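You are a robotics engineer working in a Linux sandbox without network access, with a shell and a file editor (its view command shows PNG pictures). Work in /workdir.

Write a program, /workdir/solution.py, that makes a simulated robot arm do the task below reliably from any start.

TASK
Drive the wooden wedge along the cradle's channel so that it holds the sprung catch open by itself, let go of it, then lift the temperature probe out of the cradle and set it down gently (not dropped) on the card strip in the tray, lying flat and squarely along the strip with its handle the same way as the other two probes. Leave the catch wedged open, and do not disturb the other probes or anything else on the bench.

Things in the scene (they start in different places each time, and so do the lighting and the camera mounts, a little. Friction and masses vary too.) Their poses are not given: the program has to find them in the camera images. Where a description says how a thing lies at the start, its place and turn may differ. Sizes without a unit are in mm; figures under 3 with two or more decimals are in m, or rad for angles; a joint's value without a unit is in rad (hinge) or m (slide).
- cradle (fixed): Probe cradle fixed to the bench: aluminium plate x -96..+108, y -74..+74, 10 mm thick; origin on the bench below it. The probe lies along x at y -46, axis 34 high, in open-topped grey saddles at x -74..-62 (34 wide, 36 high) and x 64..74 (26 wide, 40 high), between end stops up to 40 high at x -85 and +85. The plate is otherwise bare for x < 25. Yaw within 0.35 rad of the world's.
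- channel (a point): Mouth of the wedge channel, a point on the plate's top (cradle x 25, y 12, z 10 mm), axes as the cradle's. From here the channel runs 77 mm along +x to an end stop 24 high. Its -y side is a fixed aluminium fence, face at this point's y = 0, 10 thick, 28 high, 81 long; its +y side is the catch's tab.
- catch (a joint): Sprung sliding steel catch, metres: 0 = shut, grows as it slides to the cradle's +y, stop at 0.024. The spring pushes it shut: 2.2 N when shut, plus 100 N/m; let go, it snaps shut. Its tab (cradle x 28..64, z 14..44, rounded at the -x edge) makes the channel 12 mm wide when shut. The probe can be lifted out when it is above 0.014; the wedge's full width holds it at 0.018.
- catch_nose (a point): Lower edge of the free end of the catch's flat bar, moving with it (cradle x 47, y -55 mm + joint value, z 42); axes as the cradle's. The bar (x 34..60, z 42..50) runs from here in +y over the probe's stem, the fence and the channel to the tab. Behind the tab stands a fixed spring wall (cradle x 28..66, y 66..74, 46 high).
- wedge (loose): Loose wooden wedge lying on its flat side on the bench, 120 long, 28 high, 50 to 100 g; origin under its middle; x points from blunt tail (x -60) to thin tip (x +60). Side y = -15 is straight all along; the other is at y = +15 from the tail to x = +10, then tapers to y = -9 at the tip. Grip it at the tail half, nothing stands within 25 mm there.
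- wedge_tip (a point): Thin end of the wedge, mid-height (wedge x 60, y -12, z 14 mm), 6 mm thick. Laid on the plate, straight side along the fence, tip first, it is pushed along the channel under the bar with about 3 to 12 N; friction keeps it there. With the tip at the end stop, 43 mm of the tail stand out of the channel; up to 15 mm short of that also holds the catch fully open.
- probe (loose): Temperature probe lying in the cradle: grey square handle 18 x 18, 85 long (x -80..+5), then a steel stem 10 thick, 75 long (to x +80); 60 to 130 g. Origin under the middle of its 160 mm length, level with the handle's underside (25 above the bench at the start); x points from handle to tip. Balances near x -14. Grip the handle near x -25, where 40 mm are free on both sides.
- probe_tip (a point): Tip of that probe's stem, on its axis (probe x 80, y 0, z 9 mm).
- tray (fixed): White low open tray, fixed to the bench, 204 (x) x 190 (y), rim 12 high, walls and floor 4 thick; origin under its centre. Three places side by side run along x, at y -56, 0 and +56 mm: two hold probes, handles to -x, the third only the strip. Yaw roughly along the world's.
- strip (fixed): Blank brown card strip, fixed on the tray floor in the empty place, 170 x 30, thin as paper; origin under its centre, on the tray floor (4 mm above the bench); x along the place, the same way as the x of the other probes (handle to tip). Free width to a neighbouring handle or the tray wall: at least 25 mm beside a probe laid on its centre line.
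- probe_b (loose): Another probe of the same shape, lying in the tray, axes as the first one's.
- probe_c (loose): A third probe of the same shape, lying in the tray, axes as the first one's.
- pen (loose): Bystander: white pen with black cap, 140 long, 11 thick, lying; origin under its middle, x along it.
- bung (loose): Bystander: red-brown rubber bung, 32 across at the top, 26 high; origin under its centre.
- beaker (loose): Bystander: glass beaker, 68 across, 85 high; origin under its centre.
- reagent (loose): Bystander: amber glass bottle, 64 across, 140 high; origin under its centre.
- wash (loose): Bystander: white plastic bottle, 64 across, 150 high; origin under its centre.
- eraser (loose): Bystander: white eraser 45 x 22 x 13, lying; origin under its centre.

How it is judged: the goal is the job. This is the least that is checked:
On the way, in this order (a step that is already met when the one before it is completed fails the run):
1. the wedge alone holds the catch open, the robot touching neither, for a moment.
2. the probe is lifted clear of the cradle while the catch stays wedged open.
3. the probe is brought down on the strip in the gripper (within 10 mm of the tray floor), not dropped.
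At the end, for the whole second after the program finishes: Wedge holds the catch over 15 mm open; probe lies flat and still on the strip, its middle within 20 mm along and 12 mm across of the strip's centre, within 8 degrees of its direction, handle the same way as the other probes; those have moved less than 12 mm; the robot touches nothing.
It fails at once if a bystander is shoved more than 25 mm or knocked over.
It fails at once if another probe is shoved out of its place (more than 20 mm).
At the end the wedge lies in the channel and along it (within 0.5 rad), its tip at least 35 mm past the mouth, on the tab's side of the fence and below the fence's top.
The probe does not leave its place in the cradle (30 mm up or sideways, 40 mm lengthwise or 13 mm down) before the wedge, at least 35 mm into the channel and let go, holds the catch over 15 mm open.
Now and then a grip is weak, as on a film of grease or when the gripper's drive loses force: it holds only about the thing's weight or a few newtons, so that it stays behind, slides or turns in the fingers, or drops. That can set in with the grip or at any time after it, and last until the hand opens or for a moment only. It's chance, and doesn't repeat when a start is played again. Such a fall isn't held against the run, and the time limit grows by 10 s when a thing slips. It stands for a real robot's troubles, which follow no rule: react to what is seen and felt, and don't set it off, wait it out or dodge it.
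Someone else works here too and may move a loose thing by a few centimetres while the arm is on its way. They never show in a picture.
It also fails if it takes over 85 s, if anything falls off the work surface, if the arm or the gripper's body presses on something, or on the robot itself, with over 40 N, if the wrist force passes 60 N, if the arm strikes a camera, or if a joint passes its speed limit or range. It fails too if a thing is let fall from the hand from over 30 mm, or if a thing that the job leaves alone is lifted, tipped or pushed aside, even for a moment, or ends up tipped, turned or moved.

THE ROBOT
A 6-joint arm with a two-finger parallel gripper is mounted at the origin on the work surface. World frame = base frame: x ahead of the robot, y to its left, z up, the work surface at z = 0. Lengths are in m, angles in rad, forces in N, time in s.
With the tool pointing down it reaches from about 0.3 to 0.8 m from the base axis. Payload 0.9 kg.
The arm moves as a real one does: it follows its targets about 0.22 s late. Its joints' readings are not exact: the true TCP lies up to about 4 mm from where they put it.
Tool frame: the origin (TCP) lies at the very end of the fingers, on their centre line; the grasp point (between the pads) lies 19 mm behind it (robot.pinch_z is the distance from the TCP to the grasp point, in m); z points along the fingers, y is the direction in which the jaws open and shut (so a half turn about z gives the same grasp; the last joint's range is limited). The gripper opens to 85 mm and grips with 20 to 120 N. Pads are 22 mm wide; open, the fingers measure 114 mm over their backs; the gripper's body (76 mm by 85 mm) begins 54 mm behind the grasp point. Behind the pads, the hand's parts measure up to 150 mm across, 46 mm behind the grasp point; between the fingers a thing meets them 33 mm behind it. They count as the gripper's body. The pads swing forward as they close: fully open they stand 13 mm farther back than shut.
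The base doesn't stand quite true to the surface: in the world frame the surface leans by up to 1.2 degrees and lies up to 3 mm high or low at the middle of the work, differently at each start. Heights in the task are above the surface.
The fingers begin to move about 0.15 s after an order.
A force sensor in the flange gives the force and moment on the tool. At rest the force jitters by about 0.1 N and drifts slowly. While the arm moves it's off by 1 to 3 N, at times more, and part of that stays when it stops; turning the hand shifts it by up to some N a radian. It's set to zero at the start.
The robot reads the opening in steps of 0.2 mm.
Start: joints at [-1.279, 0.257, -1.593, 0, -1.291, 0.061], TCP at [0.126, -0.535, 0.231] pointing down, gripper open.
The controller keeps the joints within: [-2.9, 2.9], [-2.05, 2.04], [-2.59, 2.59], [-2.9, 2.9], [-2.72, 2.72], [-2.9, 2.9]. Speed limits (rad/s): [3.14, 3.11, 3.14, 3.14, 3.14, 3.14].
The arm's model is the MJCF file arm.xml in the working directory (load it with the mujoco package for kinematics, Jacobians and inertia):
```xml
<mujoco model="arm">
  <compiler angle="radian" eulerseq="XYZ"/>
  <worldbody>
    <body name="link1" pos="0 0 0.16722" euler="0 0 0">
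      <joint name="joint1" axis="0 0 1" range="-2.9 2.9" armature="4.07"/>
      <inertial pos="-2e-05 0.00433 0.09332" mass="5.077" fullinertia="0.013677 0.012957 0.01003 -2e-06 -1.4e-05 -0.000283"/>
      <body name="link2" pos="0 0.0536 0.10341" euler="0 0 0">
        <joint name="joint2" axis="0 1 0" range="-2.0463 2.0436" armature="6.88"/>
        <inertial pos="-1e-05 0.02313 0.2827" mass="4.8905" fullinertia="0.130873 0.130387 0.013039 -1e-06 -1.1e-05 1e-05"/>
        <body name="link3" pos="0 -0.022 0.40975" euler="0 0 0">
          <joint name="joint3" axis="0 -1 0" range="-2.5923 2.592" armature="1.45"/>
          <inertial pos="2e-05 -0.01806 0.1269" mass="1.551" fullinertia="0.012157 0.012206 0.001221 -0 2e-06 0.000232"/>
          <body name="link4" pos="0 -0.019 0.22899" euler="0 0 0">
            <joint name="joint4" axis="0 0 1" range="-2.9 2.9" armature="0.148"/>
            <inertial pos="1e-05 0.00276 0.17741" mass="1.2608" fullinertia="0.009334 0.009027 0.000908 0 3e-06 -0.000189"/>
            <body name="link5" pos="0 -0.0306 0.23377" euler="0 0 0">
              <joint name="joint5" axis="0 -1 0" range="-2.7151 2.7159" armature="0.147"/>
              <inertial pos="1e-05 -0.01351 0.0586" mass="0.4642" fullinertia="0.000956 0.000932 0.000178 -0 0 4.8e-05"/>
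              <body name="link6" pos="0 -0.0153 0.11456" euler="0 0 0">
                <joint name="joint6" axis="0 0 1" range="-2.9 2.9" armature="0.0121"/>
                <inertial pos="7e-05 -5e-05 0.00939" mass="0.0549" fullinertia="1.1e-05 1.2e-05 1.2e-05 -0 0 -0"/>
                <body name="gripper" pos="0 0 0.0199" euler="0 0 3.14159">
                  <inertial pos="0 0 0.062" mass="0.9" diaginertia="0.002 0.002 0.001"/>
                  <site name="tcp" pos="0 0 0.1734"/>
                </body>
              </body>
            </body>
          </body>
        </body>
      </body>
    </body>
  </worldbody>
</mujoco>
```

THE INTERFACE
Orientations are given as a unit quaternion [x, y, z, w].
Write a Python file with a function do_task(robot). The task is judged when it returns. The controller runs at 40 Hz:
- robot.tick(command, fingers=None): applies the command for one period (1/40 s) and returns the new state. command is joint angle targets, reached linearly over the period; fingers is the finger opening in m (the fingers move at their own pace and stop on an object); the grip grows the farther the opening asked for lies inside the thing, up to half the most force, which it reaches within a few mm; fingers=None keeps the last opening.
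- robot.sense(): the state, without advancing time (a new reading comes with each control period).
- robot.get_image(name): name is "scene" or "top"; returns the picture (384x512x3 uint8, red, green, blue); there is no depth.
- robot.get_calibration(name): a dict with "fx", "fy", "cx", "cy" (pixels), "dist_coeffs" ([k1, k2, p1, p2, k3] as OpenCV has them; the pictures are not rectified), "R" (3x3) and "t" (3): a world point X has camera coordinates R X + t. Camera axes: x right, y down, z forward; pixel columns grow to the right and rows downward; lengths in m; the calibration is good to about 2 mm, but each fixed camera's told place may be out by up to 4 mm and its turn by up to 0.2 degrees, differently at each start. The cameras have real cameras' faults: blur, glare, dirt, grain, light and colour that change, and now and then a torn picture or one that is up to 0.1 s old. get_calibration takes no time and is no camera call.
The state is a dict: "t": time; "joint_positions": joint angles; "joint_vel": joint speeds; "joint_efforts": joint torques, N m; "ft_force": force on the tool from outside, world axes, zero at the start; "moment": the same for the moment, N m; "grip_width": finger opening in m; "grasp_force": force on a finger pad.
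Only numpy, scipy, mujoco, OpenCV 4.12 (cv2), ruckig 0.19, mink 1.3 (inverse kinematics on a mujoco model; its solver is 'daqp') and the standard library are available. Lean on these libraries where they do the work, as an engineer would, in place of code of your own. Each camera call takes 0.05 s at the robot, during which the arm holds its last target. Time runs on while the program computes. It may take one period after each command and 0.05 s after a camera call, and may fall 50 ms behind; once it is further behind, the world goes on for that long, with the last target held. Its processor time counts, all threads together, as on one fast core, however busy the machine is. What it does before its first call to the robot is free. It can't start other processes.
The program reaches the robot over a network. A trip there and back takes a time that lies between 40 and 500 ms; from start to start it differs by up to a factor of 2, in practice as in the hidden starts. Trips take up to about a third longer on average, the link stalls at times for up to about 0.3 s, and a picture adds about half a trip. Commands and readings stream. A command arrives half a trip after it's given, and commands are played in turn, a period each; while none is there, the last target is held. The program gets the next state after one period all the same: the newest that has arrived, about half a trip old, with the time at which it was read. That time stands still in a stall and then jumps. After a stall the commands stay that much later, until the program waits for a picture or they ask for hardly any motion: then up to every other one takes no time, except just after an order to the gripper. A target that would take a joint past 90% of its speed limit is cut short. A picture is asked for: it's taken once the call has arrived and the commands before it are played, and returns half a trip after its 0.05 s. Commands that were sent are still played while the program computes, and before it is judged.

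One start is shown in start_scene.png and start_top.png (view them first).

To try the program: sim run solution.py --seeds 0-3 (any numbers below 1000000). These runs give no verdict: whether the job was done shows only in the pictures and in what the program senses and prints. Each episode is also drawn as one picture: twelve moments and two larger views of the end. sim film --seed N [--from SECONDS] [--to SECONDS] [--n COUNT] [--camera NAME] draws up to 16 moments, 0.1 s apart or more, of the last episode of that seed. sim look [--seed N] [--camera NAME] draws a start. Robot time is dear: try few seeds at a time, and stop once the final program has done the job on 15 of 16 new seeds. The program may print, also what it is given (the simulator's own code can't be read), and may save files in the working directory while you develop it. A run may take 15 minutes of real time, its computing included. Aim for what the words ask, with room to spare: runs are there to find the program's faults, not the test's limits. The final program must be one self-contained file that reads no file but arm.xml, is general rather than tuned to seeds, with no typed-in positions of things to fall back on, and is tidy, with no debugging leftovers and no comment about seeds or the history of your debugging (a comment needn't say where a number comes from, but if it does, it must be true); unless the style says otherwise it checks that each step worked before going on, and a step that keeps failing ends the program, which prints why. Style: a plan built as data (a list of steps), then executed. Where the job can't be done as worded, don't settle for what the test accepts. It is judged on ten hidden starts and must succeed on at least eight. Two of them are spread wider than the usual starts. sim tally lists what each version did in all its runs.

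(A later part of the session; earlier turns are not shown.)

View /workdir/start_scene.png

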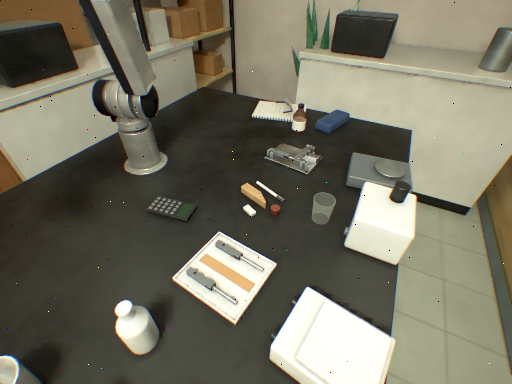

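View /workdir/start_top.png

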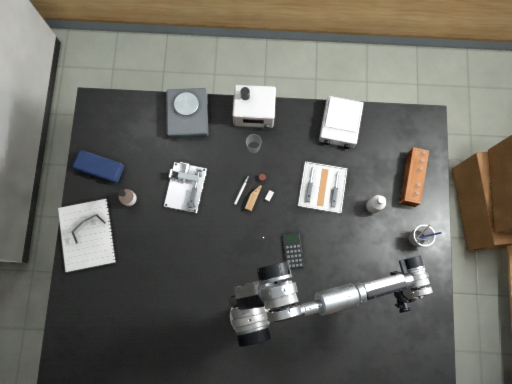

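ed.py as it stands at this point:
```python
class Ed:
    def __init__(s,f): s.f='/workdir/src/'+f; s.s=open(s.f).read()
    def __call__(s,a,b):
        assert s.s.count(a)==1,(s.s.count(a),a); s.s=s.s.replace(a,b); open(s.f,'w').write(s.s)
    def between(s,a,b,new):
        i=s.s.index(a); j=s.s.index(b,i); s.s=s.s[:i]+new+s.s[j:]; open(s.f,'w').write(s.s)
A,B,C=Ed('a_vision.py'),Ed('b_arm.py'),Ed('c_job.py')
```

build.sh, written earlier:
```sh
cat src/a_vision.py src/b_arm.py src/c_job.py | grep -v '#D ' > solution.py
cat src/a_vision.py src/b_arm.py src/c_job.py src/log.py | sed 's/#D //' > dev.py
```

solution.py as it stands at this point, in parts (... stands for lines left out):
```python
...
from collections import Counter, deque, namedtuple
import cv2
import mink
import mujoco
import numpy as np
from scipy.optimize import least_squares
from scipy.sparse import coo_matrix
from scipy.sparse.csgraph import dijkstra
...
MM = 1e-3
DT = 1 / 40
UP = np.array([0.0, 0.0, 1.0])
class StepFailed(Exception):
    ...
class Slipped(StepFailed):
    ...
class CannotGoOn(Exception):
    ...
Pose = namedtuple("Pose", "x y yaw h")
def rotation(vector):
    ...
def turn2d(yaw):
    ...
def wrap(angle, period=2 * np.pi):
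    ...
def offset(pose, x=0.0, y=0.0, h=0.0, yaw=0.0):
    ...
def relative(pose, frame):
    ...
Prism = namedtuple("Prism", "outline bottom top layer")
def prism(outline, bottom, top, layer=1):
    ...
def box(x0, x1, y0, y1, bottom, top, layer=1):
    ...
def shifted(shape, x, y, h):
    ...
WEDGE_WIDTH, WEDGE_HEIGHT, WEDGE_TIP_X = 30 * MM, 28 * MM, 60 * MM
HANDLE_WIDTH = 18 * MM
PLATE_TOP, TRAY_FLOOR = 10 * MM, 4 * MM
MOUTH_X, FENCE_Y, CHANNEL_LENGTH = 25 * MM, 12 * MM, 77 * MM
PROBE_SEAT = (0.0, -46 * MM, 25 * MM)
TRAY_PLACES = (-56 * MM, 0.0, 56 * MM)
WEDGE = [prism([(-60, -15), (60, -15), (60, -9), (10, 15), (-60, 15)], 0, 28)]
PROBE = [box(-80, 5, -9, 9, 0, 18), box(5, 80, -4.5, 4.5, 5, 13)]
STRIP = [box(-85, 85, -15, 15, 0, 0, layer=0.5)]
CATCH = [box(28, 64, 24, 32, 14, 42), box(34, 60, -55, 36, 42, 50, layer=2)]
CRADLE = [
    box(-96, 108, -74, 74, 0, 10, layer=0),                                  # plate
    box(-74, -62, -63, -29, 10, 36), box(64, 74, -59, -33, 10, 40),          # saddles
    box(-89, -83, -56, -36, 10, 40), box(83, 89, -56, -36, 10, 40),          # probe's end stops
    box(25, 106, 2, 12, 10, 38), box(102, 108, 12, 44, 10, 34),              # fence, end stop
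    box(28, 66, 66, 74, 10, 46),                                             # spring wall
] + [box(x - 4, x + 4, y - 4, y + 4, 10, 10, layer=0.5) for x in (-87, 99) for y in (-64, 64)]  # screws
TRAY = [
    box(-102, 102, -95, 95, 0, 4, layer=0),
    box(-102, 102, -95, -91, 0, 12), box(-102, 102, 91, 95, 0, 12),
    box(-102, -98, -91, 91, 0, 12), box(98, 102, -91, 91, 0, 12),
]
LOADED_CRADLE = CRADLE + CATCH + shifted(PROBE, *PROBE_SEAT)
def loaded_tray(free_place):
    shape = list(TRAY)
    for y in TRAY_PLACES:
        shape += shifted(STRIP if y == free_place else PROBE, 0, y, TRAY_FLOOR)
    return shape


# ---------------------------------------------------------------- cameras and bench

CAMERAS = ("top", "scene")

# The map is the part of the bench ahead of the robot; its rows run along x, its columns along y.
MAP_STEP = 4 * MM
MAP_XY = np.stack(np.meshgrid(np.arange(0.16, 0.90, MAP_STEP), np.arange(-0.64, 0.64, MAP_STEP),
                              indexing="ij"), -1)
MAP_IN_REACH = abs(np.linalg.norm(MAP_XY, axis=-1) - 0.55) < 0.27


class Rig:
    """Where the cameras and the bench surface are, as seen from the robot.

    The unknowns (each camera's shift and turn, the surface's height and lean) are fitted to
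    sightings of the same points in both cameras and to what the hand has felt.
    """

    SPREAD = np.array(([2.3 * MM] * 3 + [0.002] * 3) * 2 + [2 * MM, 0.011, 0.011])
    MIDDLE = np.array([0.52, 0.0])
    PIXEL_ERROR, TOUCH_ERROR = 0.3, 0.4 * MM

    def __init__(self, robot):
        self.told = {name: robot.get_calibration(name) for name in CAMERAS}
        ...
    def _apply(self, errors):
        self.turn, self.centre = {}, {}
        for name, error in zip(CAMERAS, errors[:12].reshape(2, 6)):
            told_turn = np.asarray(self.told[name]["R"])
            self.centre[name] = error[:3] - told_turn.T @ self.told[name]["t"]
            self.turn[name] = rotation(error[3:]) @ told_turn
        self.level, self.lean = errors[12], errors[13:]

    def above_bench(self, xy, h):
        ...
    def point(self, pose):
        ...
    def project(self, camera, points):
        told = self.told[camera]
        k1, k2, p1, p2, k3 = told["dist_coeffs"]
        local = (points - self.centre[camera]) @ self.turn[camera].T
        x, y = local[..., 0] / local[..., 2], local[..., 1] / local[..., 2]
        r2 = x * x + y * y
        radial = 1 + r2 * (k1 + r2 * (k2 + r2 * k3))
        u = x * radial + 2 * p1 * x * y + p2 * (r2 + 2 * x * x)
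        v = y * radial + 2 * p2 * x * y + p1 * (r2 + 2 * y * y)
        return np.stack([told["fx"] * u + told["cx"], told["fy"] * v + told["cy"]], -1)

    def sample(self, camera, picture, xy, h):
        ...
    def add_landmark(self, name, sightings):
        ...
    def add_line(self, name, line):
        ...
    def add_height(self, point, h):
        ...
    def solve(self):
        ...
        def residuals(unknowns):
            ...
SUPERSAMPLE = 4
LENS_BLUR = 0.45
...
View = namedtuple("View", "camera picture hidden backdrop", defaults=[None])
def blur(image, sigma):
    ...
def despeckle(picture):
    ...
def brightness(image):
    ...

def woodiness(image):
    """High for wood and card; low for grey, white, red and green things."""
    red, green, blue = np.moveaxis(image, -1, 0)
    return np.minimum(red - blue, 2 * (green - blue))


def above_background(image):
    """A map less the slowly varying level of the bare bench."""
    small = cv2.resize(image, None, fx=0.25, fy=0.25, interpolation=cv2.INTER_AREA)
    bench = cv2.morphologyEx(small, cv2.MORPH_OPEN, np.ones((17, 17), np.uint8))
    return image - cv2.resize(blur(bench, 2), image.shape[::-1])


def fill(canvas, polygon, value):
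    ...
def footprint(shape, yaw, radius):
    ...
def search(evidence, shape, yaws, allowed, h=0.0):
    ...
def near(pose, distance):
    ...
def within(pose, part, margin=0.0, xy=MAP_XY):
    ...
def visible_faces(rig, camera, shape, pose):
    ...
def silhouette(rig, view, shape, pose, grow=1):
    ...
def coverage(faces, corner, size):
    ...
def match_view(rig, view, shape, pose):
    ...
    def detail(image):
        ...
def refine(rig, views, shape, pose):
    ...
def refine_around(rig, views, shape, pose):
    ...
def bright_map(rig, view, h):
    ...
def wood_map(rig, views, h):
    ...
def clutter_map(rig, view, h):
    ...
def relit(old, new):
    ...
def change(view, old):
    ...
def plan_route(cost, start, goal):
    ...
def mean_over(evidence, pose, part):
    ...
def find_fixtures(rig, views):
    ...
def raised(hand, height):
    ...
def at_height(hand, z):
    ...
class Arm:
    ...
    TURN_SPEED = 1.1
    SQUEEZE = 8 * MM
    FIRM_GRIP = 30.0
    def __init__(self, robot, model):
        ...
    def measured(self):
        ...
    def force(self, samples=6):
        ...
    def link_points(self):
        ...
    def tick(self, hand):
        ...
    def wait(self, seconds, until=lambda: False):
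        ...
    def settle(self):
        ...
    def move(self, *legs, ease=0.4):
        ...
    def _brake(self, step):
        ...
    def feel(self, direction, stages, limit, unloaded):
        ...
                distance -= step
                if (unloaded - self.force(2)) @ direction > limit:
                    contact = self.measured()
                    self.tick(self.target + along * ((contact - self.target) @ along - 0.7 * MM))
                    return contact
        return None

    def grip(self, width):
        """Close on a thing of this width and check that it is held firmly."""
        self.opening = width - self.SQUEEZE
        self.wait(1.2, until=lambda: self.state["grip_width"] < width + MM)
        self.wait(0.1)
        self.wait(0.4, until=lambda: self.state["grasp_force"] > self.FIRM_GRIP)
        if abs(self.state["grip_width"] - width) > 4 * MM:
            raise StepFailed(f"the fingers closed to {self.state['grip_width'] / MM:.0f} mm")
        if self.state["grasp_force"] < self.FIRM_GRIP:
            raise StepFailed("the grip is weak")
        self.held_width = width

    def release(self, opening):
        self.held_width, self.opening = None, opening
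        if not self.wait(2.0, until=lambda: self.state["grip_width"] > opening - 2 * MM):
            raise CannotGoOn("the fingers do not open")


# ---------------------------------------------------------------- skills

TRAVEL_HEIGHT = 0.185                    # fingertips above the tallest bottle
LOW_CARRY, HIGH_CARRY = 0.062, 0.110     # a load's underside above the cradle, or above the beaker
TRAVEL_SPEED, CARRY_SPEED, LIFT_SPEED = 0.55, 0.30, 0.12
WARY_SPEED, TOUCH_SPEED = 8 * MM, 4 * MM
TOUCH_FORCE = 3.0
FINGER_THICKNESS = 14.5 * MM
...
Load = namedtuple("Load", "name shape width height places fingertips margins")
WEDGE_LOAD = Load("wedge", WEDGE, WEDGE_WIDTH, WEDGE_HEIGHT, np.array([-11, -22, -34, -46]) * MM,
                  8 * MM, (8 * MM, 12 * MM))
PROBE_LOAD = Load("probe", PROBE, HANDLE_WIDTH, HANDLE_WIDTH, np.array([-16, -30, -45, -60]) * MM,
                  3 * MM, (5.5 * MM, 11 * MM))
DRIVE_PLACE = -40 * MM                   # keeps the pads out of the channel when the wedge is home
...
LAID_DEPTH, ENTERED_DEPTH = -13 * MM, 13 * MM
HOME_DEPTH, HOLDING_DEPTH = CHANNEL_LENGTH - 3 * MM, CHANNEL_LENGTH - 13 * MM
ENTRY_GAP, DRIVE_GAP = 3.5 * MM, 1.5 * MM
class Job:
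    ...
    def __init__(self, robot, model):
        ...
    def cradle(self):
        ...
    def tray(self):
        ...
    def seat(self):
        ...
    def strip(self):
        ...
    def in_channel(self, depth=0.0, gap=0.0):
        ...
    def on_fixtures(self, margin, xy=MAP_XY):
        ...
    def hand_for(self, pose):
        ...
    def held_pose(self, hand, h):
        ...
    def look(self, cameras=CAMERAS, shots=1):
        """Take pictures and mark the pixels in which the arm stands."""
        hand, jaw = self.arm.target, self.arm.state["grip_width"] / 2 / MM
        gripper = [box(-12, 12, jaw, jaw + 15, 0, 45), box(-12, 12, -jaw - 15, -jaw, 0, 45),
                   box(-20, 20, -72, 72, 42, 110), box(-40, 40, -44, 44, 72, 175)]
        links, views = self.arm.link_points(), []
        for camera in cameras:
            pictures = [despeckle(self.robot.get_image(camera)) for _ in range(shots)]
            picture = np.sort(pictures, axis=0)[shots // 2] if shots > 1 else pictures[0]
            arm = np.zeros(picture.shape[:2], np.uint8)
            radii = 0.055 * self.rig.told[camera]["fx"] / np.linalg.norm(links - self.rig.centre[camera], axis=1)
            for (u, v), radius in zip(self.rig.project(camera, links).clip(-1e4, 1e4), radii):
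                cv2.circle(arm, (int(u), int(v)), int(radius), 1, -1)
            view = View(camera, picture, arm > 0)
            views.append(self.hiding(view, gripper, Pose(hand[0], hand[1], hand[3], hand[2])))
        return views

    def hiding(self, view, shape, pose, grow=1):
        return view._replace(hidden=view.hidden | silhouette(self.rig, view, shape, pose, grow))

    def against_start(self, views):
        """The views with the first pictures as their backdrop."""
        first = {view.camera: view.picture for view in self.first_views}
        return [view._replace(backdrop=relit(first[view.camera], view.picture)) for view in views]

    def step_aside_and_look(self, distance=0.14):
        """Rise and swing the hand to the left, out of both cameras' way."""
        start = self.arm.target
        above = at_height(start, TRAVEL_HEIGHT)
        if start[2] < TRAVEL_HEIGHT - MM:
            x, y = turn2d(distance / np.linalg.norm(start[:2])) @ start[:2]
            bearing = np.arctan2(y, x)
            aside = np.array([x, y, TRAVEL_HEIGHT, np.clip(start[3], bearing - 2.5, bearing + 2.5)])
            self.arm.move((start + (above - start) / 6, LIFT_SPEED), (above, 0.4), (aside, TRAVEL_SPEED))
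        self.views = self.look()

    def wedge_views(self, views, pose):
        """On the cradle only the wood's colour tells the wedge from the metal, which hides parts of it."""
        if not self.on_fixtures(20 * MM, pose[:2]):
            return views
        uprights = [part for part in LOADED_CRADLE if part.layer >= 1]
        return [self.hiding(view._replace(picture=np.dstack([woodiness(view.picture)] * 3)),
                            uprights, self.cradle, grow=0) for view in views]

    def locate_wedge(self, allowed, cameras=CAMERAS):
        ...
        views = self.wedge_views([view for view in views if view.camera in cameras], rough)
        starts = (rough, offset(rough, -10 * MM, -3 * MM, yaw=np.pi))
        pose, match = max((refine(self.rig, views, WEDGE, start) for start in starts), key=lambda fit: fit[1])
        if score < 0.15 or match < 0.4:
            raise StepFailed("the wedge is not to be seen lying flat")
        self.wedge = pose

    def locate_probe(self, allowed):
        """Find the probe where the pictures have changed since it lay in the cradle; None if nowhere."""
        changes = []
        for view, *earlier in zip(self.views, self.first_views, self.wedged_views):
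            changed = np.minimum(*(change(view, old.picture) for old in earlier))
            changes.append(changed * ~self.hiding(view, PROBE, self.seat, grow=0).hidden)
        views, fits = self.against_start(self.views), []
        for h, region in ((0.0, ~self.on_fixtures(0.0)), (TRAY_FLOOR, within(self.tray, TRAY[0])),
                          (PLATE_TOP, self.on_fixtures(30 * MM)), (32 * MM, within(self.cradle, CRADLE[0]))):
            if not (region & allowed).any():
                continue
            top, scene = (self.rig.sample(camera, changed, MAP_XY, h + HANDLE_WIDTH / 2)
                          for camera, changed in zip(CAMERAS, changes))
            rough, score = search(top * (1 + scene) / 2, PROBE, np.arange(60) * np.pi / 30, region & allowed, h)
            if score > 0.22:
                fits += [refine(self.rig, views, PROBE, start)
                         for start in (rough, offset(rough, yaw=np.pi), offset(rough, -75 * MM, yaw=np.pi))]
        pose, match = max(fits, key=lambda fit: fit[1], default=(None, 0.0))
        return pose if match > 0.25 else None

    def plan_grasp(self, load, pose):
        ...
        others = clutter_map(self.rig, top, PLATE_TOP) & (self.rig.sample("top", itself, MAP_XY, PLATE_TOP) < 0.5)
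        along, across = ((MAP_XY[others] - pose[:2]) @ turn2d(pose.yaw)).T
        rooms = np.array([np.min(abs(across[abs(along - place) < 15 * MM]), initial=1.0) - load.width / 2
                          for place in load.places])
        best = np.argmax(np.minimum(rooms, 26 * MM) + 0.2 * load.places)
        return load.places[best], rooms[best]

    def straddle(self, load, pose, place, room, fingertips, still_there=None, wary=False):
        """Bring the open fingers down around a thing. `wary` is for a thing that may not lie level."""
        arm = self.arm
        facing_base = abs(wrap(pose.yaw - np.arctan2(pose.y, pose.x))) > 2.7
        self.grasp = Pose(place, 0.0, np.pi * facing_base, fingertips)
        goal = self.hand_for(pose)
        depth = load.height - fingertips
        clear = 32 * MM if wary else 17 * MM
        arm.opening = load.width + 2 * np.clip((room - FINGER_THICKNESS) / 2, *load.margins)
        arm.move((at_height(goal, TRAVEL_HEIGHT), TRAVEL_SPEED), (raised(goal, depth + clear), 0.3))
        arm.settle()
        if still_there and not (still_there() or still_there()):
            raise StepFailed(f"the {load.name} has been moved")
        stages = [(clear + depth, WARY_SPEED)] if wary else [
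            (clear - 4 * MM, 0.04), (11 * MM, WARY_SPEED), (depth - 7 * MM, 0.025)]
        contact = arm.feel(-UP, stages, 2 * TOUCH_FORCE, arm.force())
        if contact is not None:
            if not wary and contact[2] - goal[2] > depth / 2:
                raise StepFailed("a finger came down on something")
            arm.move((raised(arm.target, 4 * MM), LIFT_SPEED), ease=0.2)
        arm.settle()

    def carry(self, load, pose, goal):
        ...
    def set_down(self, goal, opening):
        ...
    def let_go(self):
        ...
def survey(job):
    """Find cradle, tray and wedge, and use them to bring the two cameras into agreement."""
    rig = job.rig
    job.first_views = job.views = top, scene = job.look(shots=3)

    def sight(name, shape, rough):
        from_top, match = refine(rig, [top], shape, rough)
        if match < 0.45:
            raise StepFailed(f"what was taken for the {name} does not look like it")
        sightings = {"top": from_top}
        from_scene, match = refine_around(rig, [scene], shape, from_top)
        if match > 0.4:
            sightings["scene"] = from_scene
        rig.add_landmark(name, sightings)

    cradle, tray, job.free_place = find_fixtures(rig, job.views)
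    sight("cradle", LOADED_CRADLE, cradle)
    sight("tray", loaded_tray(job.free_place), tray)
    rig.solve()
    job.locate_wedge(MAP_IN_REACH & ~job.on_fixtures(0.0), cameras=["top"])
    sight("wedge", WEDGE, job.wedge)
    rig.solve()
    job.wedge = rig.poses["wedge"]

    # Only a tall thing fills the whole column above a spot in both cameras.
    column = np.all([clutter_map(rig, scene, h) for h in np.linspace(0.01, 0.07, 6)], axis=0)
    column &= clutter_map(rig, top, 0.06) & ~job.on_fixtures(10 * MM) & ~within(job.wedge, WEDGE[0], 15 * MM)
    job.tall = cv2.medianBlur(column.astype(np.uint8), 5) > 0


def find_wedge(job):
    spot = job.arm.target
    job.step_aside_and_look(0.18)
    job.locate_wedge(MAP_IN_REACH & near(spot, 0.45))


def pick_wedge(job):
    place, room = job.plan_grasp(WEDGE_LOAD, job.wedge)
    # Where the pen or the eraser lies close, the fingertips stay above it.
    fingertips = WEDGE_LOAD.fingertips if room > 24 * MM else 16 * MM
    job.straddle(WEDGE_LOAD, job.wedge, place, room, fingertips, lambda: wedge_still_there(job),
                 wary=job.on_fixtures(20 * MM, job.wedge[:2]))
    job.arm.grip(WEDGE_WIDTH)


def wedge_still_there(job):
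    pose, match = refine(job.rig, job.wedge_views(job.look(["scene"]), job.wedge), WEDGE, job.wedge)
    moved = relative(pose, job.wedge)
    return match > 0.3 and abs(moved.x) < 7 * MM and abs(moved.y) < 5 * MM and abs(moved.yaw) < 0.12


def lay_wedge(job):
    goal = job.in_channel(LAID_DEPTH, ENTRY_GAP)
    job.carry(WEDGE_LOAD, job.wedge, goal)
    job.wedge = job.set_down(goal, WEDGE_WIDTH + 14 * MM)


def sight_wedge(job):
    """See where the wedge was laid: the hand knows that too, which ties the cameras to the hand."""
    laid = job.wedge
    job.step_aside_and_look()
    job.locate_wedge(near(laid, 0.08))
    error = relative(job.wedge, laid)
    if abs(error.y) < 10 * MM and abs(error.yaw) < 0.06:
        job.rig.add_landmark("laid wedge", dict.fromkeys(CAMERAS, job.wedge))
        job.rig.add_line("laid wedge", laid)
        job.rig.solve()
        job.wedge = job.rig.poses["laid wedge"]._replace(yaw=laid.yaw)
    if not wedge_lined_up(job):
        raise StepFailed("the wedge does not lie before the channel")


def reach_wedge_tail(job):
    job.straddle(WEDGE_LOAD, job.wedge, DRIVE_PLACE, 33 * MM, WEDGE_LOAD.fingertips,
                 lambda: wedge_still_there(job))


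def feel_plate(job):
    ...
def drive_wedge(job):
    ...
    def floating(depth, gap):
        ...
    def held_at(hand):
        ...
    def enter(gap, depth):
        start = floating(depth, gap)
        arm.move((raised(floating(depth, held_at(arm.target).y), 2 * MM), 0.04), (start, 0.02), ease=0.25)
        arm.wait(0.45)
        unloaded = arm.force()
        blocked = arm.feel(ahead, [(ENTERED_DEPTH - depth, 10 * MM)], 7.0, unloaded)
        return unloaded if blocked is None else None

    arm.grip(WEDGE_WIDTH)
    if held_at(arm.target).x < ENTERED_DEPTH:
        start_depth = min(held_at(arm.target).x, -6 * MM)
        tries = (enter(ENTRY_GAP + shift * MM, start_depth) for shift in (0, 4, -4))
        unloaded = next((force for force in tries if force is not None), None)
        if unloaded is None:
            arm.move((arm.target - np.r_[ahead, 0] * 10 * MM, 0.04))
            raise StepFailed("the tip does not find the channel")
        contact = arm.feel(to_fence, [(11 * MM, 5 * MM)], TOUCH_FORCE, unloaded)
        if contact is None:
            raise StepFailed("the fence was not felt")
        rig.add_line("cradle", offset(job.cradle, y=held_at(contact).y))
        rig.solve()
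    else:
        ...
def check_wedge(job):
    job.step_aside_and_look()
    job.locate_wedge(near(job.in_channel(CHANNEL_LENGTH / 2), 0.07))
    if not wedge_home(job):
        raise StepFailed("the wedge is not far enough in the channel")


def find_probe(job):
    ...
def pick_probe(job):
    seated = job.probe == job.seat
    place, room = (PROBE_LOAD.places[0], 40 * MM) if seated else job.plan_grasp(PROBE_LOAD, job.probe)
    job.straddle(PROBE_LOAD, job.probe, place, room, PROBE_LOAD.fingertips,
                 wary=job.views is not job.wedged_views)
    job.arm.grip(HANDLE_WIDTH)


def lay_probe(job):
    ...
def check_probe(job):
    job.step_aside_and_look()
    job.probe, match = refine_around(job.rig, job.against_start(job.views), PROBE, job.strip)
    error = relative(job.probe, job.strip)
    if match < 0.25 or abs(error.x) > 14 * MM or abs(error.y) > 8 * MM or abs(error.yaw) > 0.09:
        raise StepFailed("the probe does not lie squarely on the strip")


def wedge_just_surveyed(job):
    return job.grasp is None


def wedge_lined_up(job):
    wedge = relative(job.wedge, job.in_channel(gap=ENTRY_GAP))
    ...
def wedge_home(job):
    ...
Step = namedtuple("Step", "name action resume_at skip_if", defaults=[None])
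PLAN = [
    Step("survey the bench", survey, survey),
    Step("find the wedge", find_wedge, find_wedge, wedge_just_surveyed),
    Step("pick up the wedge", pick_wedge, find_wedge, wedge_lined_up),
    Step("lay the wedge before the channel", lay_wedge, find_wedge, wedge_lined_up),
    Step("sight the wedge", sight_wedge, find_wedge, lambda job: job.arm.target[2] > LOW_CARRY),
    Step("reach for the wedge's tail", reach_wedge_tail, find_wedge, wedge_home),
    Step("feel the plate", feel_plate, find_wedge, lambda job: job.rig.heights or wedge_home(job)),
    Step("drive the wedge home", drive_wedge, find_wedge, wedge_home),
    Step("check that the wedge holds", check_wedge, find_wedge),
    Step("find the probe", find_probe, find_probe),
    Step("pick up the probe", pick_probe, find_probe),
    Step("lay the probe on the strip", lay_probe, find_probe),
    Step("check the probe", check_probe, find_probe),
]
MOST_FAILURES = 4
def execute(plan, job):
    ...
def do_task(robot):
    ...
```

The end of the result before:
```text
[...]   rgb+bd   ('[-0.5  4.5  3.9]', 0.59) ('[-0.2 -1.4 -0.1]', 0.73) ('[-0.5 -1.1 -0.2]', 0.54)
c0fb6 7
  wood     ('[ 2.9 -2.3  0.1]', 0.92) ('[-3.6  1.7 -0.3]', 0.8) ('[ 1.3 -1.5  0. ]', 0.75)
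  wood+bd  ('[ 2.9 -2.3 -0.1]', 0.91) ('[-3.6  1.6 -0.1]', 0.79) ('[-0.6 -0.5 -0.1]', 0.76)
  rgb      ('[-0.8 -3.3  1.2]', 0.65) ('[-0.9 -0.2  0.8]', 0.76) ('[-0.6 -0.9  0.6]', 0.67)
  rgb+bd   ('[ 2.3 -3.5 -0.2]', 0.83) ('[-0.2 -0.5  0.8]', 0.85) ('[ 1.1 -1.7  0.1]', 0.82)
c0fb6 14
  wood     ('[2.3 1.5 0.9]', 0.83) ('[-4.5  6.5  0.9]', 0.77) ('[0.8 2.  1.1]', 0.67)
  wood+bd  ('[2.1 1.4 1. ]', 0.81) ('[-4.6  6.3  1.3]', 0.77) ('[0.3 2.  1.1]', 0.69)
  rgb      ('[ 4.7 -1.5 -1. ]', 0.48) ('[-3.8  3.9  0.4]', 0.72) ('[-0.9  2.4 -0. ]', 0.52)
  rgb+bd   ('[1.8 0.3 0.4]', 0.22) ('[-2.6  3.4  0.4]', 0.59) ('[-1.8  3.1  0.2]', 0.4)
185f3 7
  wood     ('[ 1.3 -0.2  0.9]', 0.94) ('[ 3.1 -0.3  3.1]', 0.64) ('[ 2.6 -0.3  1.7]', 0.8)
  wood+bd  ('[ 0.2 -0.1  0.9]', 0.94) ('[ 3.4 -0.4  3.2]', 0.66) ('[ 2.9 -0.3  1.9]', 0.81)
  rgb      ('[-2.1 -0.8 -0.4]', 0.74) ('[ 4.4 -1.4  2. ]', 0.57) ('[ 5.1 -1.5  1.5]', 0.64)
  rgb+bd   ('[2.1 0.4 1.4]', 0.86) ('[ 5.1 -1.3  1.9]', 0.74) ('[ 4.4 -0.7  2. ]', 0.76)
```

```bash
cd /workdir; python - <<'E'
from ed import *
C("""        links, views = self.arm.link_points(), []
        for camera in cameras:
""","""        links, views = self.arm.link_points(), []
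        for camera in reversed(cameras):    # the top camera last, when the arm has caught up
""")
C("views.append(self.hiding(view, gripper","views.insert(0, self.hiding(view, gripper")
C.between("    def wedge_views","    def locate_probe",'''    def locate_wedge(self, allowed):
        """Find the wedge in the latest views, somewhere in the `allowed` part of the map."""
        rig, uprights = self.rig, [part for part in LOADED_CRADLE if part.layer >= 1]
        views = [self.hiding(self.hiding(view, STRIP, self.strip), uprights, self.cradle, grow=0)
                 for view in self.views]
        rough, score = search(wood_map(rig, views, 25 * MM), WEDGE, np.arange(48) * np.pi / 24, allowed)
        if score < 0.1:
            raise StepFailed("the wedge is not to be seen")
        if within(self.cradle, CRADLE[0], xy=rough[:2]):
            rough = rough._replace(h=PLATE_TOP)
        starts = [rough, offset(rough, -10 * MM, -3 * MM, yaw=np.pi)]
        if self.on_fixtures(30 * MM, rough[:2]):
            # Here only colour tells the wedge from what is around it, and the bar may hide its middle.
            views = [view._replace(picture=np.dstack([woodiness(view.picture)] * 3)) for view in views]
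            starts.append(max((self.in_channel(depth, DRIVE_GAP) for depth in np.arange(-20, 80, 6) * MM),
                              key=lambda pose: sum(match_view(rig, view, WEDGE, pose)[2] for view in views)))
        for used, least in ((views[:1], 0.65), (views, 0.45)):
            pose, match = max((refine(rig, used, WEDGE, start) for start in starts), key=lambda fit: fit[1])
            #D print('   wedge', fmt(pose), 'in channel', fmt(relative(pose, self.in_channel())), round(score,2), round(match,2))
            if match > least:
                return pose
        raise StepFailed("the wedge is not to be seen lying flat")

    def tie_to_hand(self, name, seen, laid):
        """Correct the cameras by a thing seen close to where the hand laid it; returns its pose."""
        error = relative(seen, laid)
        #D print('   laid error', fmt(error))
        if abs(error.y) > 12 * MM or abs(error.yaw) > 0.06:
            return seen
        self.rig.add_landmark(name, {"top": seen._replace(yaw=laid.yaw)})
        self.rig.add_line(name, laid)
        self.rig.solve()
        return self.rig.poses[name]

    def still_there(self, load, pose):
        """Whether the scene camera, looking under the hand, sees a thing as it did in the latest views."""
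        before, (now,) = self.views[1], self.look(["scene"])
        hidden = before.hidden | now.hidden
        (old, old_match), (new, new_match) = (refine(self.rig, [view._replace(hidden=hidden)], load.shape, pose)
                                              for view in (before, now))
        moved = relative(new, old)
        #D print('   still', self.arm.state['t'], fmt(moved), round(old_match,2), round(new_match,2))
        return (new_match > 0.7 * old_match and abs(moved.x) < 7 * MM and abs(moved.y) < 4 * MM
                and abs(moved.yaw) < 0.1)

''')
C('''    job.locate_wedge(MAP_IN_REACH & ~job.on_fixtures(0.0), cameras=["top"])
    sight("wedge", WEDGE, job.wedge)''','''    sight("wedge", WEDGE, job.locate_wedge(MAP_IN_REACH & ~job.on_fixtures(0.0)))''')
C("    job.locate_wedge(MAP_IN_REACH & near(spot, 0.45))","    job.wedge = job.locate_wedge(MAP_IN_REACH & near(spot, 0.45))")
C("    job.locate_wedge(near(job.in_channel(CH","    job.wedge = job.locate_wedge(near(job.in_channel(CH")
C.between("    laid = job.wedge\n","    if not wedge_lined_up(job)",'''    job.step_aside_and_look()
    job.wedge = job.tie_to_hand("laid wedge", job.locate_wedge(near(job.wedge, 0.08)), job.wedge)
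''')
C.between("def wedge_still_there","def lay_wedge","")
C("fingertips, still_there=None, wary=False)","fingertips, wary=False, loose=True)")
C("`wary` is for a thing that may not lie level.\"\"\"","""

        `wary` is for a thing that may not lie level. A `loose` one may have been moved meanwhile.
        \"\"\"""".lstrip(' '))
C("around a thing. \n","around a thing.\n")
C("if still_there and not (still_there() or still_there()):","if loose and not any(self.still_there(load, pose) for _ in range(2)):")
C("""fingertips, lambda: wedge_still_there(job),
                 wary""","fingertips, wary")
C("""WEDGE_LOAD.fingertips,
                 lambda: wedge_still_there(job))""","WEDGE_LOAD.fingertips)")
C("wary=job.views is not job.wedged_views)","wary=job.views is not job.wedged_views, loose=not seated)")
C("""        rig.add_line("cradle", offset(job.cradle, y=held_at(contact).y))
        rig.solve()
""","""        if arm.state["grasp_force"] > arm.FIRM_GRIP:    # a weak grip gives way and misplaces the fence
            rig.add_line("cradle", offset(job.cradle, y=held_at(contact).y))
            rig.solve()
""")
C.between("    job.probe, match = refine_around","def wedge_just",'''    views = job.against_start(job.views)
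    seen, match = refine_around(job.rig, views[:1], PROBE, job.strip)
    #D print('   final top', fmt(relative(seen, job.strip)), round(match,2), 'scene', *[(fmt(relative(p, job.strip)), round(float(q),2)) for p,q in [refine(job.rig, views[1:], PROBE, seen)]])
    if match < 0.55:
        seen, match = refine_around(job.rig, views, PROBE, job.strip)
    if match < 0.35:
        raise StepFailed("the probe is not to be seen on the strip")
    error = relative(seen, job.strip)
    if abs(error.x) > 14 * MM or abs(error.y) > 8 * MM or abs(error.yaw) > 0.09:
        job.probe = job.tie_to_hand("laid probe", seen, job.probe)
        raise StepFailed("the probe does not lie squarely on the strip")


''')
C("def step_aside_and_look(self, distance=0.14)","def step_aside_and_look(self, distance=0.16)")
B.between("    def grip(","    def release",'''    def grip(self, width):
        """Close on a thing of this width, taking a fresh hold if the grip feels weak."""
        for _ in range(3):
            self.opening = width - self.SQUEEZE
            self.wait(1.2, until=lambda: self.state["grip_width"] < width + MM)
            self.wait(0.1)
            firm = self.wait(0.4, until=lambda: self.state["grasp_force"] > self.FIRM_GRIP)
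            #D print('   grip', self.state['t'], self.state['grip_width'], round(self.state['grasp_force']), self.force(2))
            if abs(self.state["grip_width"] - width) > 4 * MM:
                raise StepFailed(f"the fingers closed to {self.state['grip_width'] / MM:.0f} mm")
            if firm:
                self.held_width = width
                return
            self.release(width + 10 * MM)
        raise StepFailed("the grip stays weak")

''')
E
python - <<'E'
s=open('/workdir/src/log.py').read()
s=s.replace("        cal={","""        weak=[(l[2]['t'],l[2]['grasp_force']) for l in w.L if l[1] and .003<l[2]['grip_width']-l[1]<.0085 and l[2]['grasp_force']<40]
        weak=[b for a,b,c in zip(weak,weak[1:],weak[2:]) if 0<c[0]-a[0]<.1]
        if weak: print('WEAK',weak[0],weak[len(weak)//2],weak[-1])
        cal={""")
open('/workdir/src/log.py','w').write(s)
E
sh build.sh; cat > go.sh <<'E'
sim run ${2:-dev.py} --seeds $1 > data/log_$1.txt; grep -E "^seed.*: |peaks|could not|Stopped|Done|KEY|WEAK|final|fence|touch|plate [0-9]|laid error|driven|Error|DROP|line " data/log_$1.txt | sed 's/peaks (forces.*limit)//; s/^ *//' 
E
sh go.sh 3-8; grep -E "still|in channel" data/log_3-8.txt
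```

```text
seed 3: ran (56.91 s, 1.32 s of it while the program computed)
: {'wrist_N': 19.94, 'joint_speed': 0.31}
touch 16.2833 -2.6
laid error [ 0.9 -0.2  1.   0. ]
plate 27.1917 -3.9
fence 33.2667 [12.8 -0.3  0.1  0. ]
driven 36.9167 [73.   1.5  0.   0. ] [-0.9 -4.5  0.2]
touch 53.3167 0.8
final top [ 3.1 -7.5 -0.3  0. ] 0.81 scene (array([ 0.3, -8. , -0.4,  0. ]), 0.72)
Done: the catch is wedged open and the probe lies on the strip.
WEAK (39.3417, 0.0) (39.4667, 0.0) (39.5667, 0.0)
KEY 185f3
seed 4: ran (54.65 s, 1.4 s of it while the program computed)
: {'wrist_N': 20.93, 'joint_speed': 0.33}
touch 16.7917 0.5
laid error [ 2.3 -2.9 -1.4  0. ]
plate 25.9583 4.3
fence 31.8583 [13.   0.9  0.1  0. ]
driven 35.5333 [72.9  1.5 -0.   0. ] [-2.6 -3.6 -0. ]
touch 50.875 3.8
final top [-0.8  5.2 -0.7  0. ] 0.65 scene (array([-1.1,  3.5,  0.1,  0. ]), 0.7)
Done: the catch is wedged open and the probe lies on the strip.
WEAK (38.125, 0.0) (38.275, 0.0) (38.4, 0.0)
KEY e6e0d
seed 5: ran (33.16 s, 1.82 s of it while the program computed)
: {'wrist_N': 18.46, 'joint_speed': 0.33}
touch 14.8167 0.8
laid error [ 1.5 -2.   0.9  0. ]
18.9 s: could not reach for the wedge's tail: the wedge has been moved
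23.1 s: could not reach for the wedge's tail: the wedge has been moved
27.2 s: could not reach for the wedge's tail: the wedge has been moved
31.3 s: could not reach for the wedge's tail: the wedge has been moved
Stopped: 'reach for the wedge's tail' failed 4 times: the wedge has been moved
KEY c9202
seed 6: ran (53.24 s, 1.37 s of it while the program computed)
: {'wrist_N': 19.23, 'joint_speed': 0.4}
touch 15.9667 0.7
laid error [ 1.1 -0.9  0.5  0. ]
plate 24.8833 4.0
fence 30.9583 [12.7 -0.4  0.1  0. ]
driven 34.6333 [73.   1.4 -0.   0. ] [-1.2 -2.7 -0.4]
touch 49.625 2.3
final top [-0.7  3.6 -1.4  0. ] 0.74 scene (array([1.1, 1.9, 0.5, 0. ]), 0.77)
Done: the catch is wedged open and the probe lies on the strip.
WEAK (26.5833, 17.399387061595917) (29.4833, 12.93464720249176) (37.3, 0.0)
KEY b9a48
seed 7: ran (57.36 s, 1.35 s of it while the program computed)
: {'wrist_N': 20.2, 'joint_speed': 0.37}
touch 16.9167 -1.2
laid error [ 1.1  1.  -0.3  0. ]
plate 27.6 0.1
fence 34.1 [13.  -0.5  0.1  0. ]
driven 37.825 [72.8  1.4  0.   0. ] [-1.4 -4.1 -0.1]
touch 53.4 4.1
final top [ 1.7 -3.7 -1.   0. ] 0.78 scene (array([ 1.5, -3.1, -4.1,  0. ]), 0.7)
Done: the catch is wedged open and the probe lies on the strip.
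WEAK (40.6, 0.0) (40.775, 0.0) (40.925, 0.0)
KEY 6cf1a
seed 8: ran (56.84 s, 1.37 s of it while the program computed)
: {'wrist_N': 18.92, 'joint_speed': 0.39}
touch 16.5583 -0.9
laid error [-1.8 -3.6  0.3  0. ]
plate 26.5667 0.9
fence 33.2417 [13.4 -0.5  0.1  0. ]
driven 36.9167 [73.   1.3  0.   0. ] [-0.6 -3.9  0.3]
touch 53.0833 4.9
final top [-0.6  2.2 -0.5  0. ] 0.81 scene (array([ 0.2,  0.6, -0.4,  0. ]), 0.67)
Done: the catch is wedged open and the probe lies on the strip.
WEAK (39.5083, 0.0) (39.6583, 0.0) (39.7833, 0.0)
KEY 90f36
seed 3 drawn, picture: /workdir/pics/film_23_3.png
seed 4 drawn, picture: /workdir/pics/film_23_4.png
seed 5 drawn, picture: /workdir/pics/film_23_5.png
seed 6 drawn, picture: /workdir/pics/film_23_6.png
seed 7 drawn, picture: /workdir/pics/film_23_7.png
seed 8 drawn, picture: /workdir/pics/film_23_8.png
       wedge [543.9  -1.7  22.2   0. ] in channel [165.8 279.5  19.  -10. ] 0.47 0.97
       still 5.2833 [ 0.1  0.2 -0.2  0. ] 0.74 0.71
       wedge [ 381.2 -287.2    4.2   10. ] in channel [-12.1   3.3   1.    0. ] 0.54 0.95
       still 20.425 [ 0.  -0.3  0.5  0. ] 0.51 0.39
       wedge [ 468.8 -284.9    3.3   10. ] in channel [76.5  0.4  0.1  0. ] 0.4 0.79
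       wedge [493.7 -19.9  14.6   0. ] in channel [  89.1 -324.6   31.6  -10. ] 0.52 0.96
       still 5.6667 [-0.1  0.1 -0.1  0. ] 0.82 0.83
       wedge [493.5 320.4 -18.4  10. ] in channel [-10.7   0.7  -1.4   0. ] 0.39 0.95
       still 21.0667 [ 0.6  0.  -0.1  0. ] 0.61 0.61
       wedge [574.9 298.5 -16.2  10. ] in channel [74.   0.6  0.8  0. ] 0.38 0.88
       wedge [577.7 -26.5  14.9   0. ] in channel [ 76.8 189.4  23.4 -10. ] 0.51 0.96
       still 5.1583 [-0.2  0.9  0.2  0. ] 0.79 0.66
       wedge [ 462.5 -199.2   -7.7   10. ] in channel [-11.4   1.5   0.9   0. ] 0.58 0.94
       still 18.9 [ 0.2 -0.3  0.1  0. ] 0.5 0.27
       still 18.9 [-0.4 -0.1  0.5  0. ] 0.5 0.29
       wedge [ 462.4 -197.5   -7.9   10. ] in channel [-11.4   1.7   0.7   0. ] 0.58 0.94
       still 23.0583 [ 0.4 -0.2  0.4  0. ] 0.53 0.26
       still 23.0583 [ 0.3 -0.2  0.5  0. ] 0.53 0.23
       wedge [ 462.2 -197.5   -8.    10. ] in channel [-11.6   1.7   0.6   0. ] 0.58 0.94
       still 27.1667 [-0.2 -0.5  0.4  0. ] 0.53 0.26
       still 27.1667 [ 0.2 -0.5  0.5  0. ] 0.53 0.27
       wedge [ 462.4 -197.4   -7.9   10. ] in channel [-11.4   1.8   0.7   0. ] 0.58 0.94
       still 31.275 [ 0.1 -0.2  0.3  0. ] 0.51 0.25
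       still 31.275 [-0.1 -0.1  0.6  0. ] 0.51 0.24
       wedge [479.2  82.7  17.4   0. ] in channel [ -70.  -247.7   22.7  -10. ] 0.48 0.96
       still 5.375 [-0.  -0.   0.3  0. ] 0.75 0.71
       wedge [560.1 326.7  -4.8  10. ] in channel [-11.8   2.7   0.5   0. ] 0.4 0.87
       still 20.0667 [-0.1  0.2  0.3  0. ] 0.73 0.72
       wedge [639.9 318.6  -4.5  10. ] in channel [68.7  1.5  0.8  0. ] 0.38 0.83
       wedge [532.8   2.9   8.5   0. ] in channel [ 23.3 263.3  19.7 -10. ] 0.52 0.97
       still 6.0083 [0.  0.1 0.1 0. ] 0.76 0.78
       wedge [ 448.1 -244.3  -11.5   10. ] in channel [-11.8   4.5  -0.3   0. ] 0.57 0.97
       still 21.4917 [-4.3  0.6  0.6  0. ] 0.61 0.54
       wedge [ 526.8 -263.5  -10.2   10. ] in channel [68.9  2.1  1.   0. ] 0.45 0.83
       wedge [ 487.1 -111.9  -25.9    0. ] in channel [ -60.5 -372.2  -37.5  -10. ] 0.58 0.96
       still 5.2417 [-0.1 -0.1  0.   0. ] 0.91 0.89
       wedge [457.4 261.8  11.9  10. ] in channel [-14.7  -0.1   0.3   0. ] 0.43 0.98
       still 20.825 [-0.5  0.4  0.7  0. ] 0.61 0.61
       wedge [544.8 282.6  12.3  10. ] in channel [75.3  0.3  0.8  0. ] 0.36 0.88
```

```bash
cd /workdir; python - <<'E'
from ed import *
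A('''    The unknowns (each camera's shift and turn, the surface's height and lean) are fitted to
    sightings of the same points in both cameras and to what the hand has felt.
''','''    The unknowns (each camera's shift and turn, the surface's height and lean, and the share by which
    the hand is seen to fall short of its sideways travel) are fitted to sightings of the same points
    in both cameras and to what the hand has felt.
''')
A("[2 * MM, 0.011, 0.011])","[2.5 * MM, 0.011, 0.011, 0.0025])\n    USUAL_SHORTFALL = 0.0075")
A("self.level, self.lean = errors[12], errors[13:]","self.level, self.lean = errors[12], errors[13:15]\n        self.scale = np.array([1, 1 - self.USUAL_SHORTFALL - errors[15], 1])")
A("local = (points - self.centre","local = (points * self.scale - self.centre")
A('''def above_background''','''def wood_view(view):
    return view._replace(picture=np.dstack([woodiness(view.picture)] * 3))


def above_background''')
C("views = [view._replace(picture=np.dstack([woodiness(view.picture)] * 3)) for view in views]","views = [wood_view(view) for view in views]")
C('''        hidden = before.hidden | now.hidden
''','''        before, now = map(wood_view, (before, now)) if load is WEDGE_LOAD else self.against_start([before, now])
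        hidden = before.hidden | now.hidden
''')
C("new_match > 0.7 * old_match","new_match > old_match - 0.3")
E
sed -i "s/and l\[2\]\['grasp_force'\]<40/and 0<l[2]['grasp_force']<40/" src/log.py
sed -i 's/|line "/|line |still"/' go.sh; echo ' ' >> go.sh; sed -i 's/| sed/| grep -v drawn | sed/' go.sh
sh build.sh; sh go.sh 5; sh go.sh 9-15
```

```text
seed 5: ran (54.04 s, 1.43 s of it while the program computed)
: {'wrist_N': 18.76, 'joint_speed': 0.32}
still 5.2 [-0.6  1.4  0.1  0. ] 0.68 0.68
touch 14.9083 0.7
laid error [ 2.1 -3.5  0.4  0. ]
still 19.0083 [ 2.7 -0.3 -0.4  0. ] 0.63 0.58
plate 24.2667 2.0
fence 30.2667 [13.1  0.6  0.1  0. ]
driven 34.6667 [71.   0.6 -0.2  0. ] [-3.3  7.6  1.4]
touch 50.5 0.9
final top [3.7 3.1 0.7 0. ] 0.67 scene (array([2.4, 3. , 2.6, 0. ]), 0.67)
Done: the catch is wedged open and the probe lies on the strip.
KEY c9202
seed 9: ran (91.38 s, 3.95 s of it while the program computed)
: {'wrist_N': 14.42, 'joint_speed': 0.3}
still 6.1583 [ 0.  -0.1 -0.1  0. ] 0.83 0.8
touch 17.3583 3.6
laid error [-3.1  2.   0.7  0. ]
still 21.775 [ 0.4  0.1 -0.3  0. ] 0.74 0.62
plate 27.275 2.0
fence 34.3 [12.9 -1.2  0.1  0. ]
driven 38.0 [73.   1.5  0.   0. ] [ 0.3 -4.4  0. ]
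39.7 s: could not check that the wedge holds: the wedge is not to be seen lying flat
48.3 s: could not lay the probe on the strip: it slipped out of the fingers
touch 68.9583 -0.8
final top [-5.7  8.8 -0.8  0. ] 0.58 scene (array([0.4, 6.5, 5.8, 0. ]), 0.58)
laid error [-5.8  8.8 -0.8  0. ]
70.7 s: could not check the probe: the probe does not lie squarely on the strip
still 74.6083 [-0.1  0.3  0.4  0. ] 0.55 0.57
touch 87.525 0.3
final top [ 2.5  5.6 -1.2  0. ] 0.61 scene (array([-0.1, -3.4,  3.4,  0. ]), 0.71)
Done: the catch is wedged open and the probe lies on the strip.
WEAK (47.55, 11.753251254558563) (47.825, 9.230334162712097) (48.075, 5.906902626156807)
KEY a8564
seed 10: ran (54.74 s, 1.65 s of it while the program computed)
: {'wrist_N': 21.41, 'joint_speed': 0.42}
still 5.2833 [-0.7 -0.  -0.1  0. ] 0.94 0.94
touch 15.7083 1.5
laid error [-0.4  4.3 -0.1  0. ]
still 19.8417 [ 0.9 -0.2 -0.4  0. ] 0.78 0.78
plate 24.9667 3.0
fence 31.6167 [13.3 -1.   0.1  0. ]
driven 35.2917 [72.9  1.5  0.   0. ] [-2.3 -4.2 -0. ]
touch 51.0667 -0.3
final top [ 4.7  2.  -0.7  0. ] 0.68 scene (array([ 1.3,  4.7, -0.2,  0. ]), 0.73)
Done: the catch is wedged open and the probe lies on the strip.
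KEY 91e65
seed 11: ran (53.34 s, 1.68 s of it while the program computed)
: {'wrist_N': 26.14, 'joint_speed': 0.33}
still 5.2667 [-0.2 -0.1 -0.1  0. ] 0.92 0.92
touch 15.4667 1.8
laid error [-1.2 -3.9  0.3  0. ]
still 19.5667 [-1.2  0.2  0.1  0. ] 0.66 0.64
plate 25.3917 -0.1
fence 31.5917 [13.   0.5  0.1  0. ]
driven 35.2417 [72.9  1.5 -0.   0. ] [-2.1 -2.6  0.2]
touch 49.725 0.4
final top [ 1.2  0.9 -1.4  0. ] 0.67 scene (array([ 3.9, -2.2, -0.6,  0. ]), 0.72)
Done: the catch is wedged open and the probe lies on the strip.
KEY 4b5e6
seed 12: ran (56.81 s, 1.52 s of it while the program computed)
: {'wrist_N': 24.61, 'joint_speed': 0.31}
still 6.125 [ 0.8 -0.2 -0.1  0. ] 0.84 0.84
touch 16.9167 -2.0
laid error [-3.2  1.8  0.3  0. ]
still 21.35 [ 0.1  0.1 -0.   0. ] 0.83 0.73
plate 26.9417 1.7
fence 33.6167 [13.1 -0.3  0.1  0. ]
driven 38.0167 [73.1  0.2 -0.1  0. ] [-3.   9.1  6.1]
touch 51.6583 7.4
final top [ 2.5 -0.7 -0.1  0. ] 0.66 scene (array([ 2.2, -2.7, -0.6,  0. ]), 0.76)
Done: the catch is wedged open and the probe lies on the strip.
WEAK (48.5083, 16.127329766750336) (48.5333, 12.686056047677994) (48.5583, 11.089910566806793)
KEY babc0
seed 13: ran (53.38 s, 1.43 s of it while the program computed)
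: {'wrist_N': 18.26, 'joint_speed': 0.29}
still 5.6 [ 0.1 -0.4 -0.4  0. ] 0.84 0.84
touch 15.2333 1.5
laid error [ 0.6  0.3 -0.6  0. ]
still 19.275 [ 1.  -0.5 -0.1  0. ] 0.8 0.79
plate 24.575 1.8
fence 30.65 [13.  -0.1  0.1  0. ]
driven 34.275 [72.9  1.4  0.   0. ] [-1.8 -3.9  0.1]
touch 49.8417 1.5
final top [-0.6  6.8 -1.   0. ] 0.8 scene (array([ 3.3, -0.8, -1.2,  0. ]), 0.79)
Done: the catch is wedged open and the probe lies on the strip.
KEY 40197
seed 14: ran (53.98 s, 1.49 s of it while the program computed)
: {'wrist_N': 23.44, 'joint_speed': 0.44}
still 5.0167 [ 0.1 -0.   0.1  0. ] 0.76 0.67
touch 14.6667 3.1
laid error [0.8 4.  0.2 0. ]
still 18.875 [-1.5  0.1  0.3  0. ] 0.67 0.52
plate 24.175 2.3
fence 30.5583 [13.  -0.2  0.1  0. ]
driven 34.2333 [73.   1.5  0.   0. ] [-0.4 -4.5  0.3]
touch 50.3 -1.6
final top [0.7 6.7 0.6 0. ] 0.64 scene (array([1. , 4.4, 7. , 0. ]), 0.59)
Done: the catch is wedged open and the probe lies on the strip.
KEY cbd66
seed 15: ran (64.1 s, 1.45 s of it while the program computed)
: {'wrist_N': 17.71, 'joint_speed': 0.37}
still 5.725 [ 0.7 -0.3 -0.1  0. ] 0.89 0.86
10.2 s: could not lay the wedge before the channel: it slipped out of the fingers
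still 13.975 [ 0.3 -0.1 -0.2  0. ] 0.9 0.87
touch 24.6417 0.6
laid error [ 0.9 -0.6 -0.3  0. ]
still 28.875 [-0.  -0.3  1.   0. ] 0.71 0.67
plate 34.7667 0.3
fence 41.3167 [13.1 -1.5  0.1  0. ]
driven 45.0667 [73.   1.6 -0.   0. ] [-3.4 -3.6  5.5]
touch 60.3 -0.1
final top [ 1.6 -1.2  0.   0. ] 0.7 scene (array([ 2.9, -4.3,  0.2,  0. ]), 0.68)
Done: the catch is wedged open and the probe lies on the strip.
WEAK (9.3917, 11.109523326158524) (39.0917, 20.36668360233307) (42.2417, 20.475334525108337)
KEY fc2be
```

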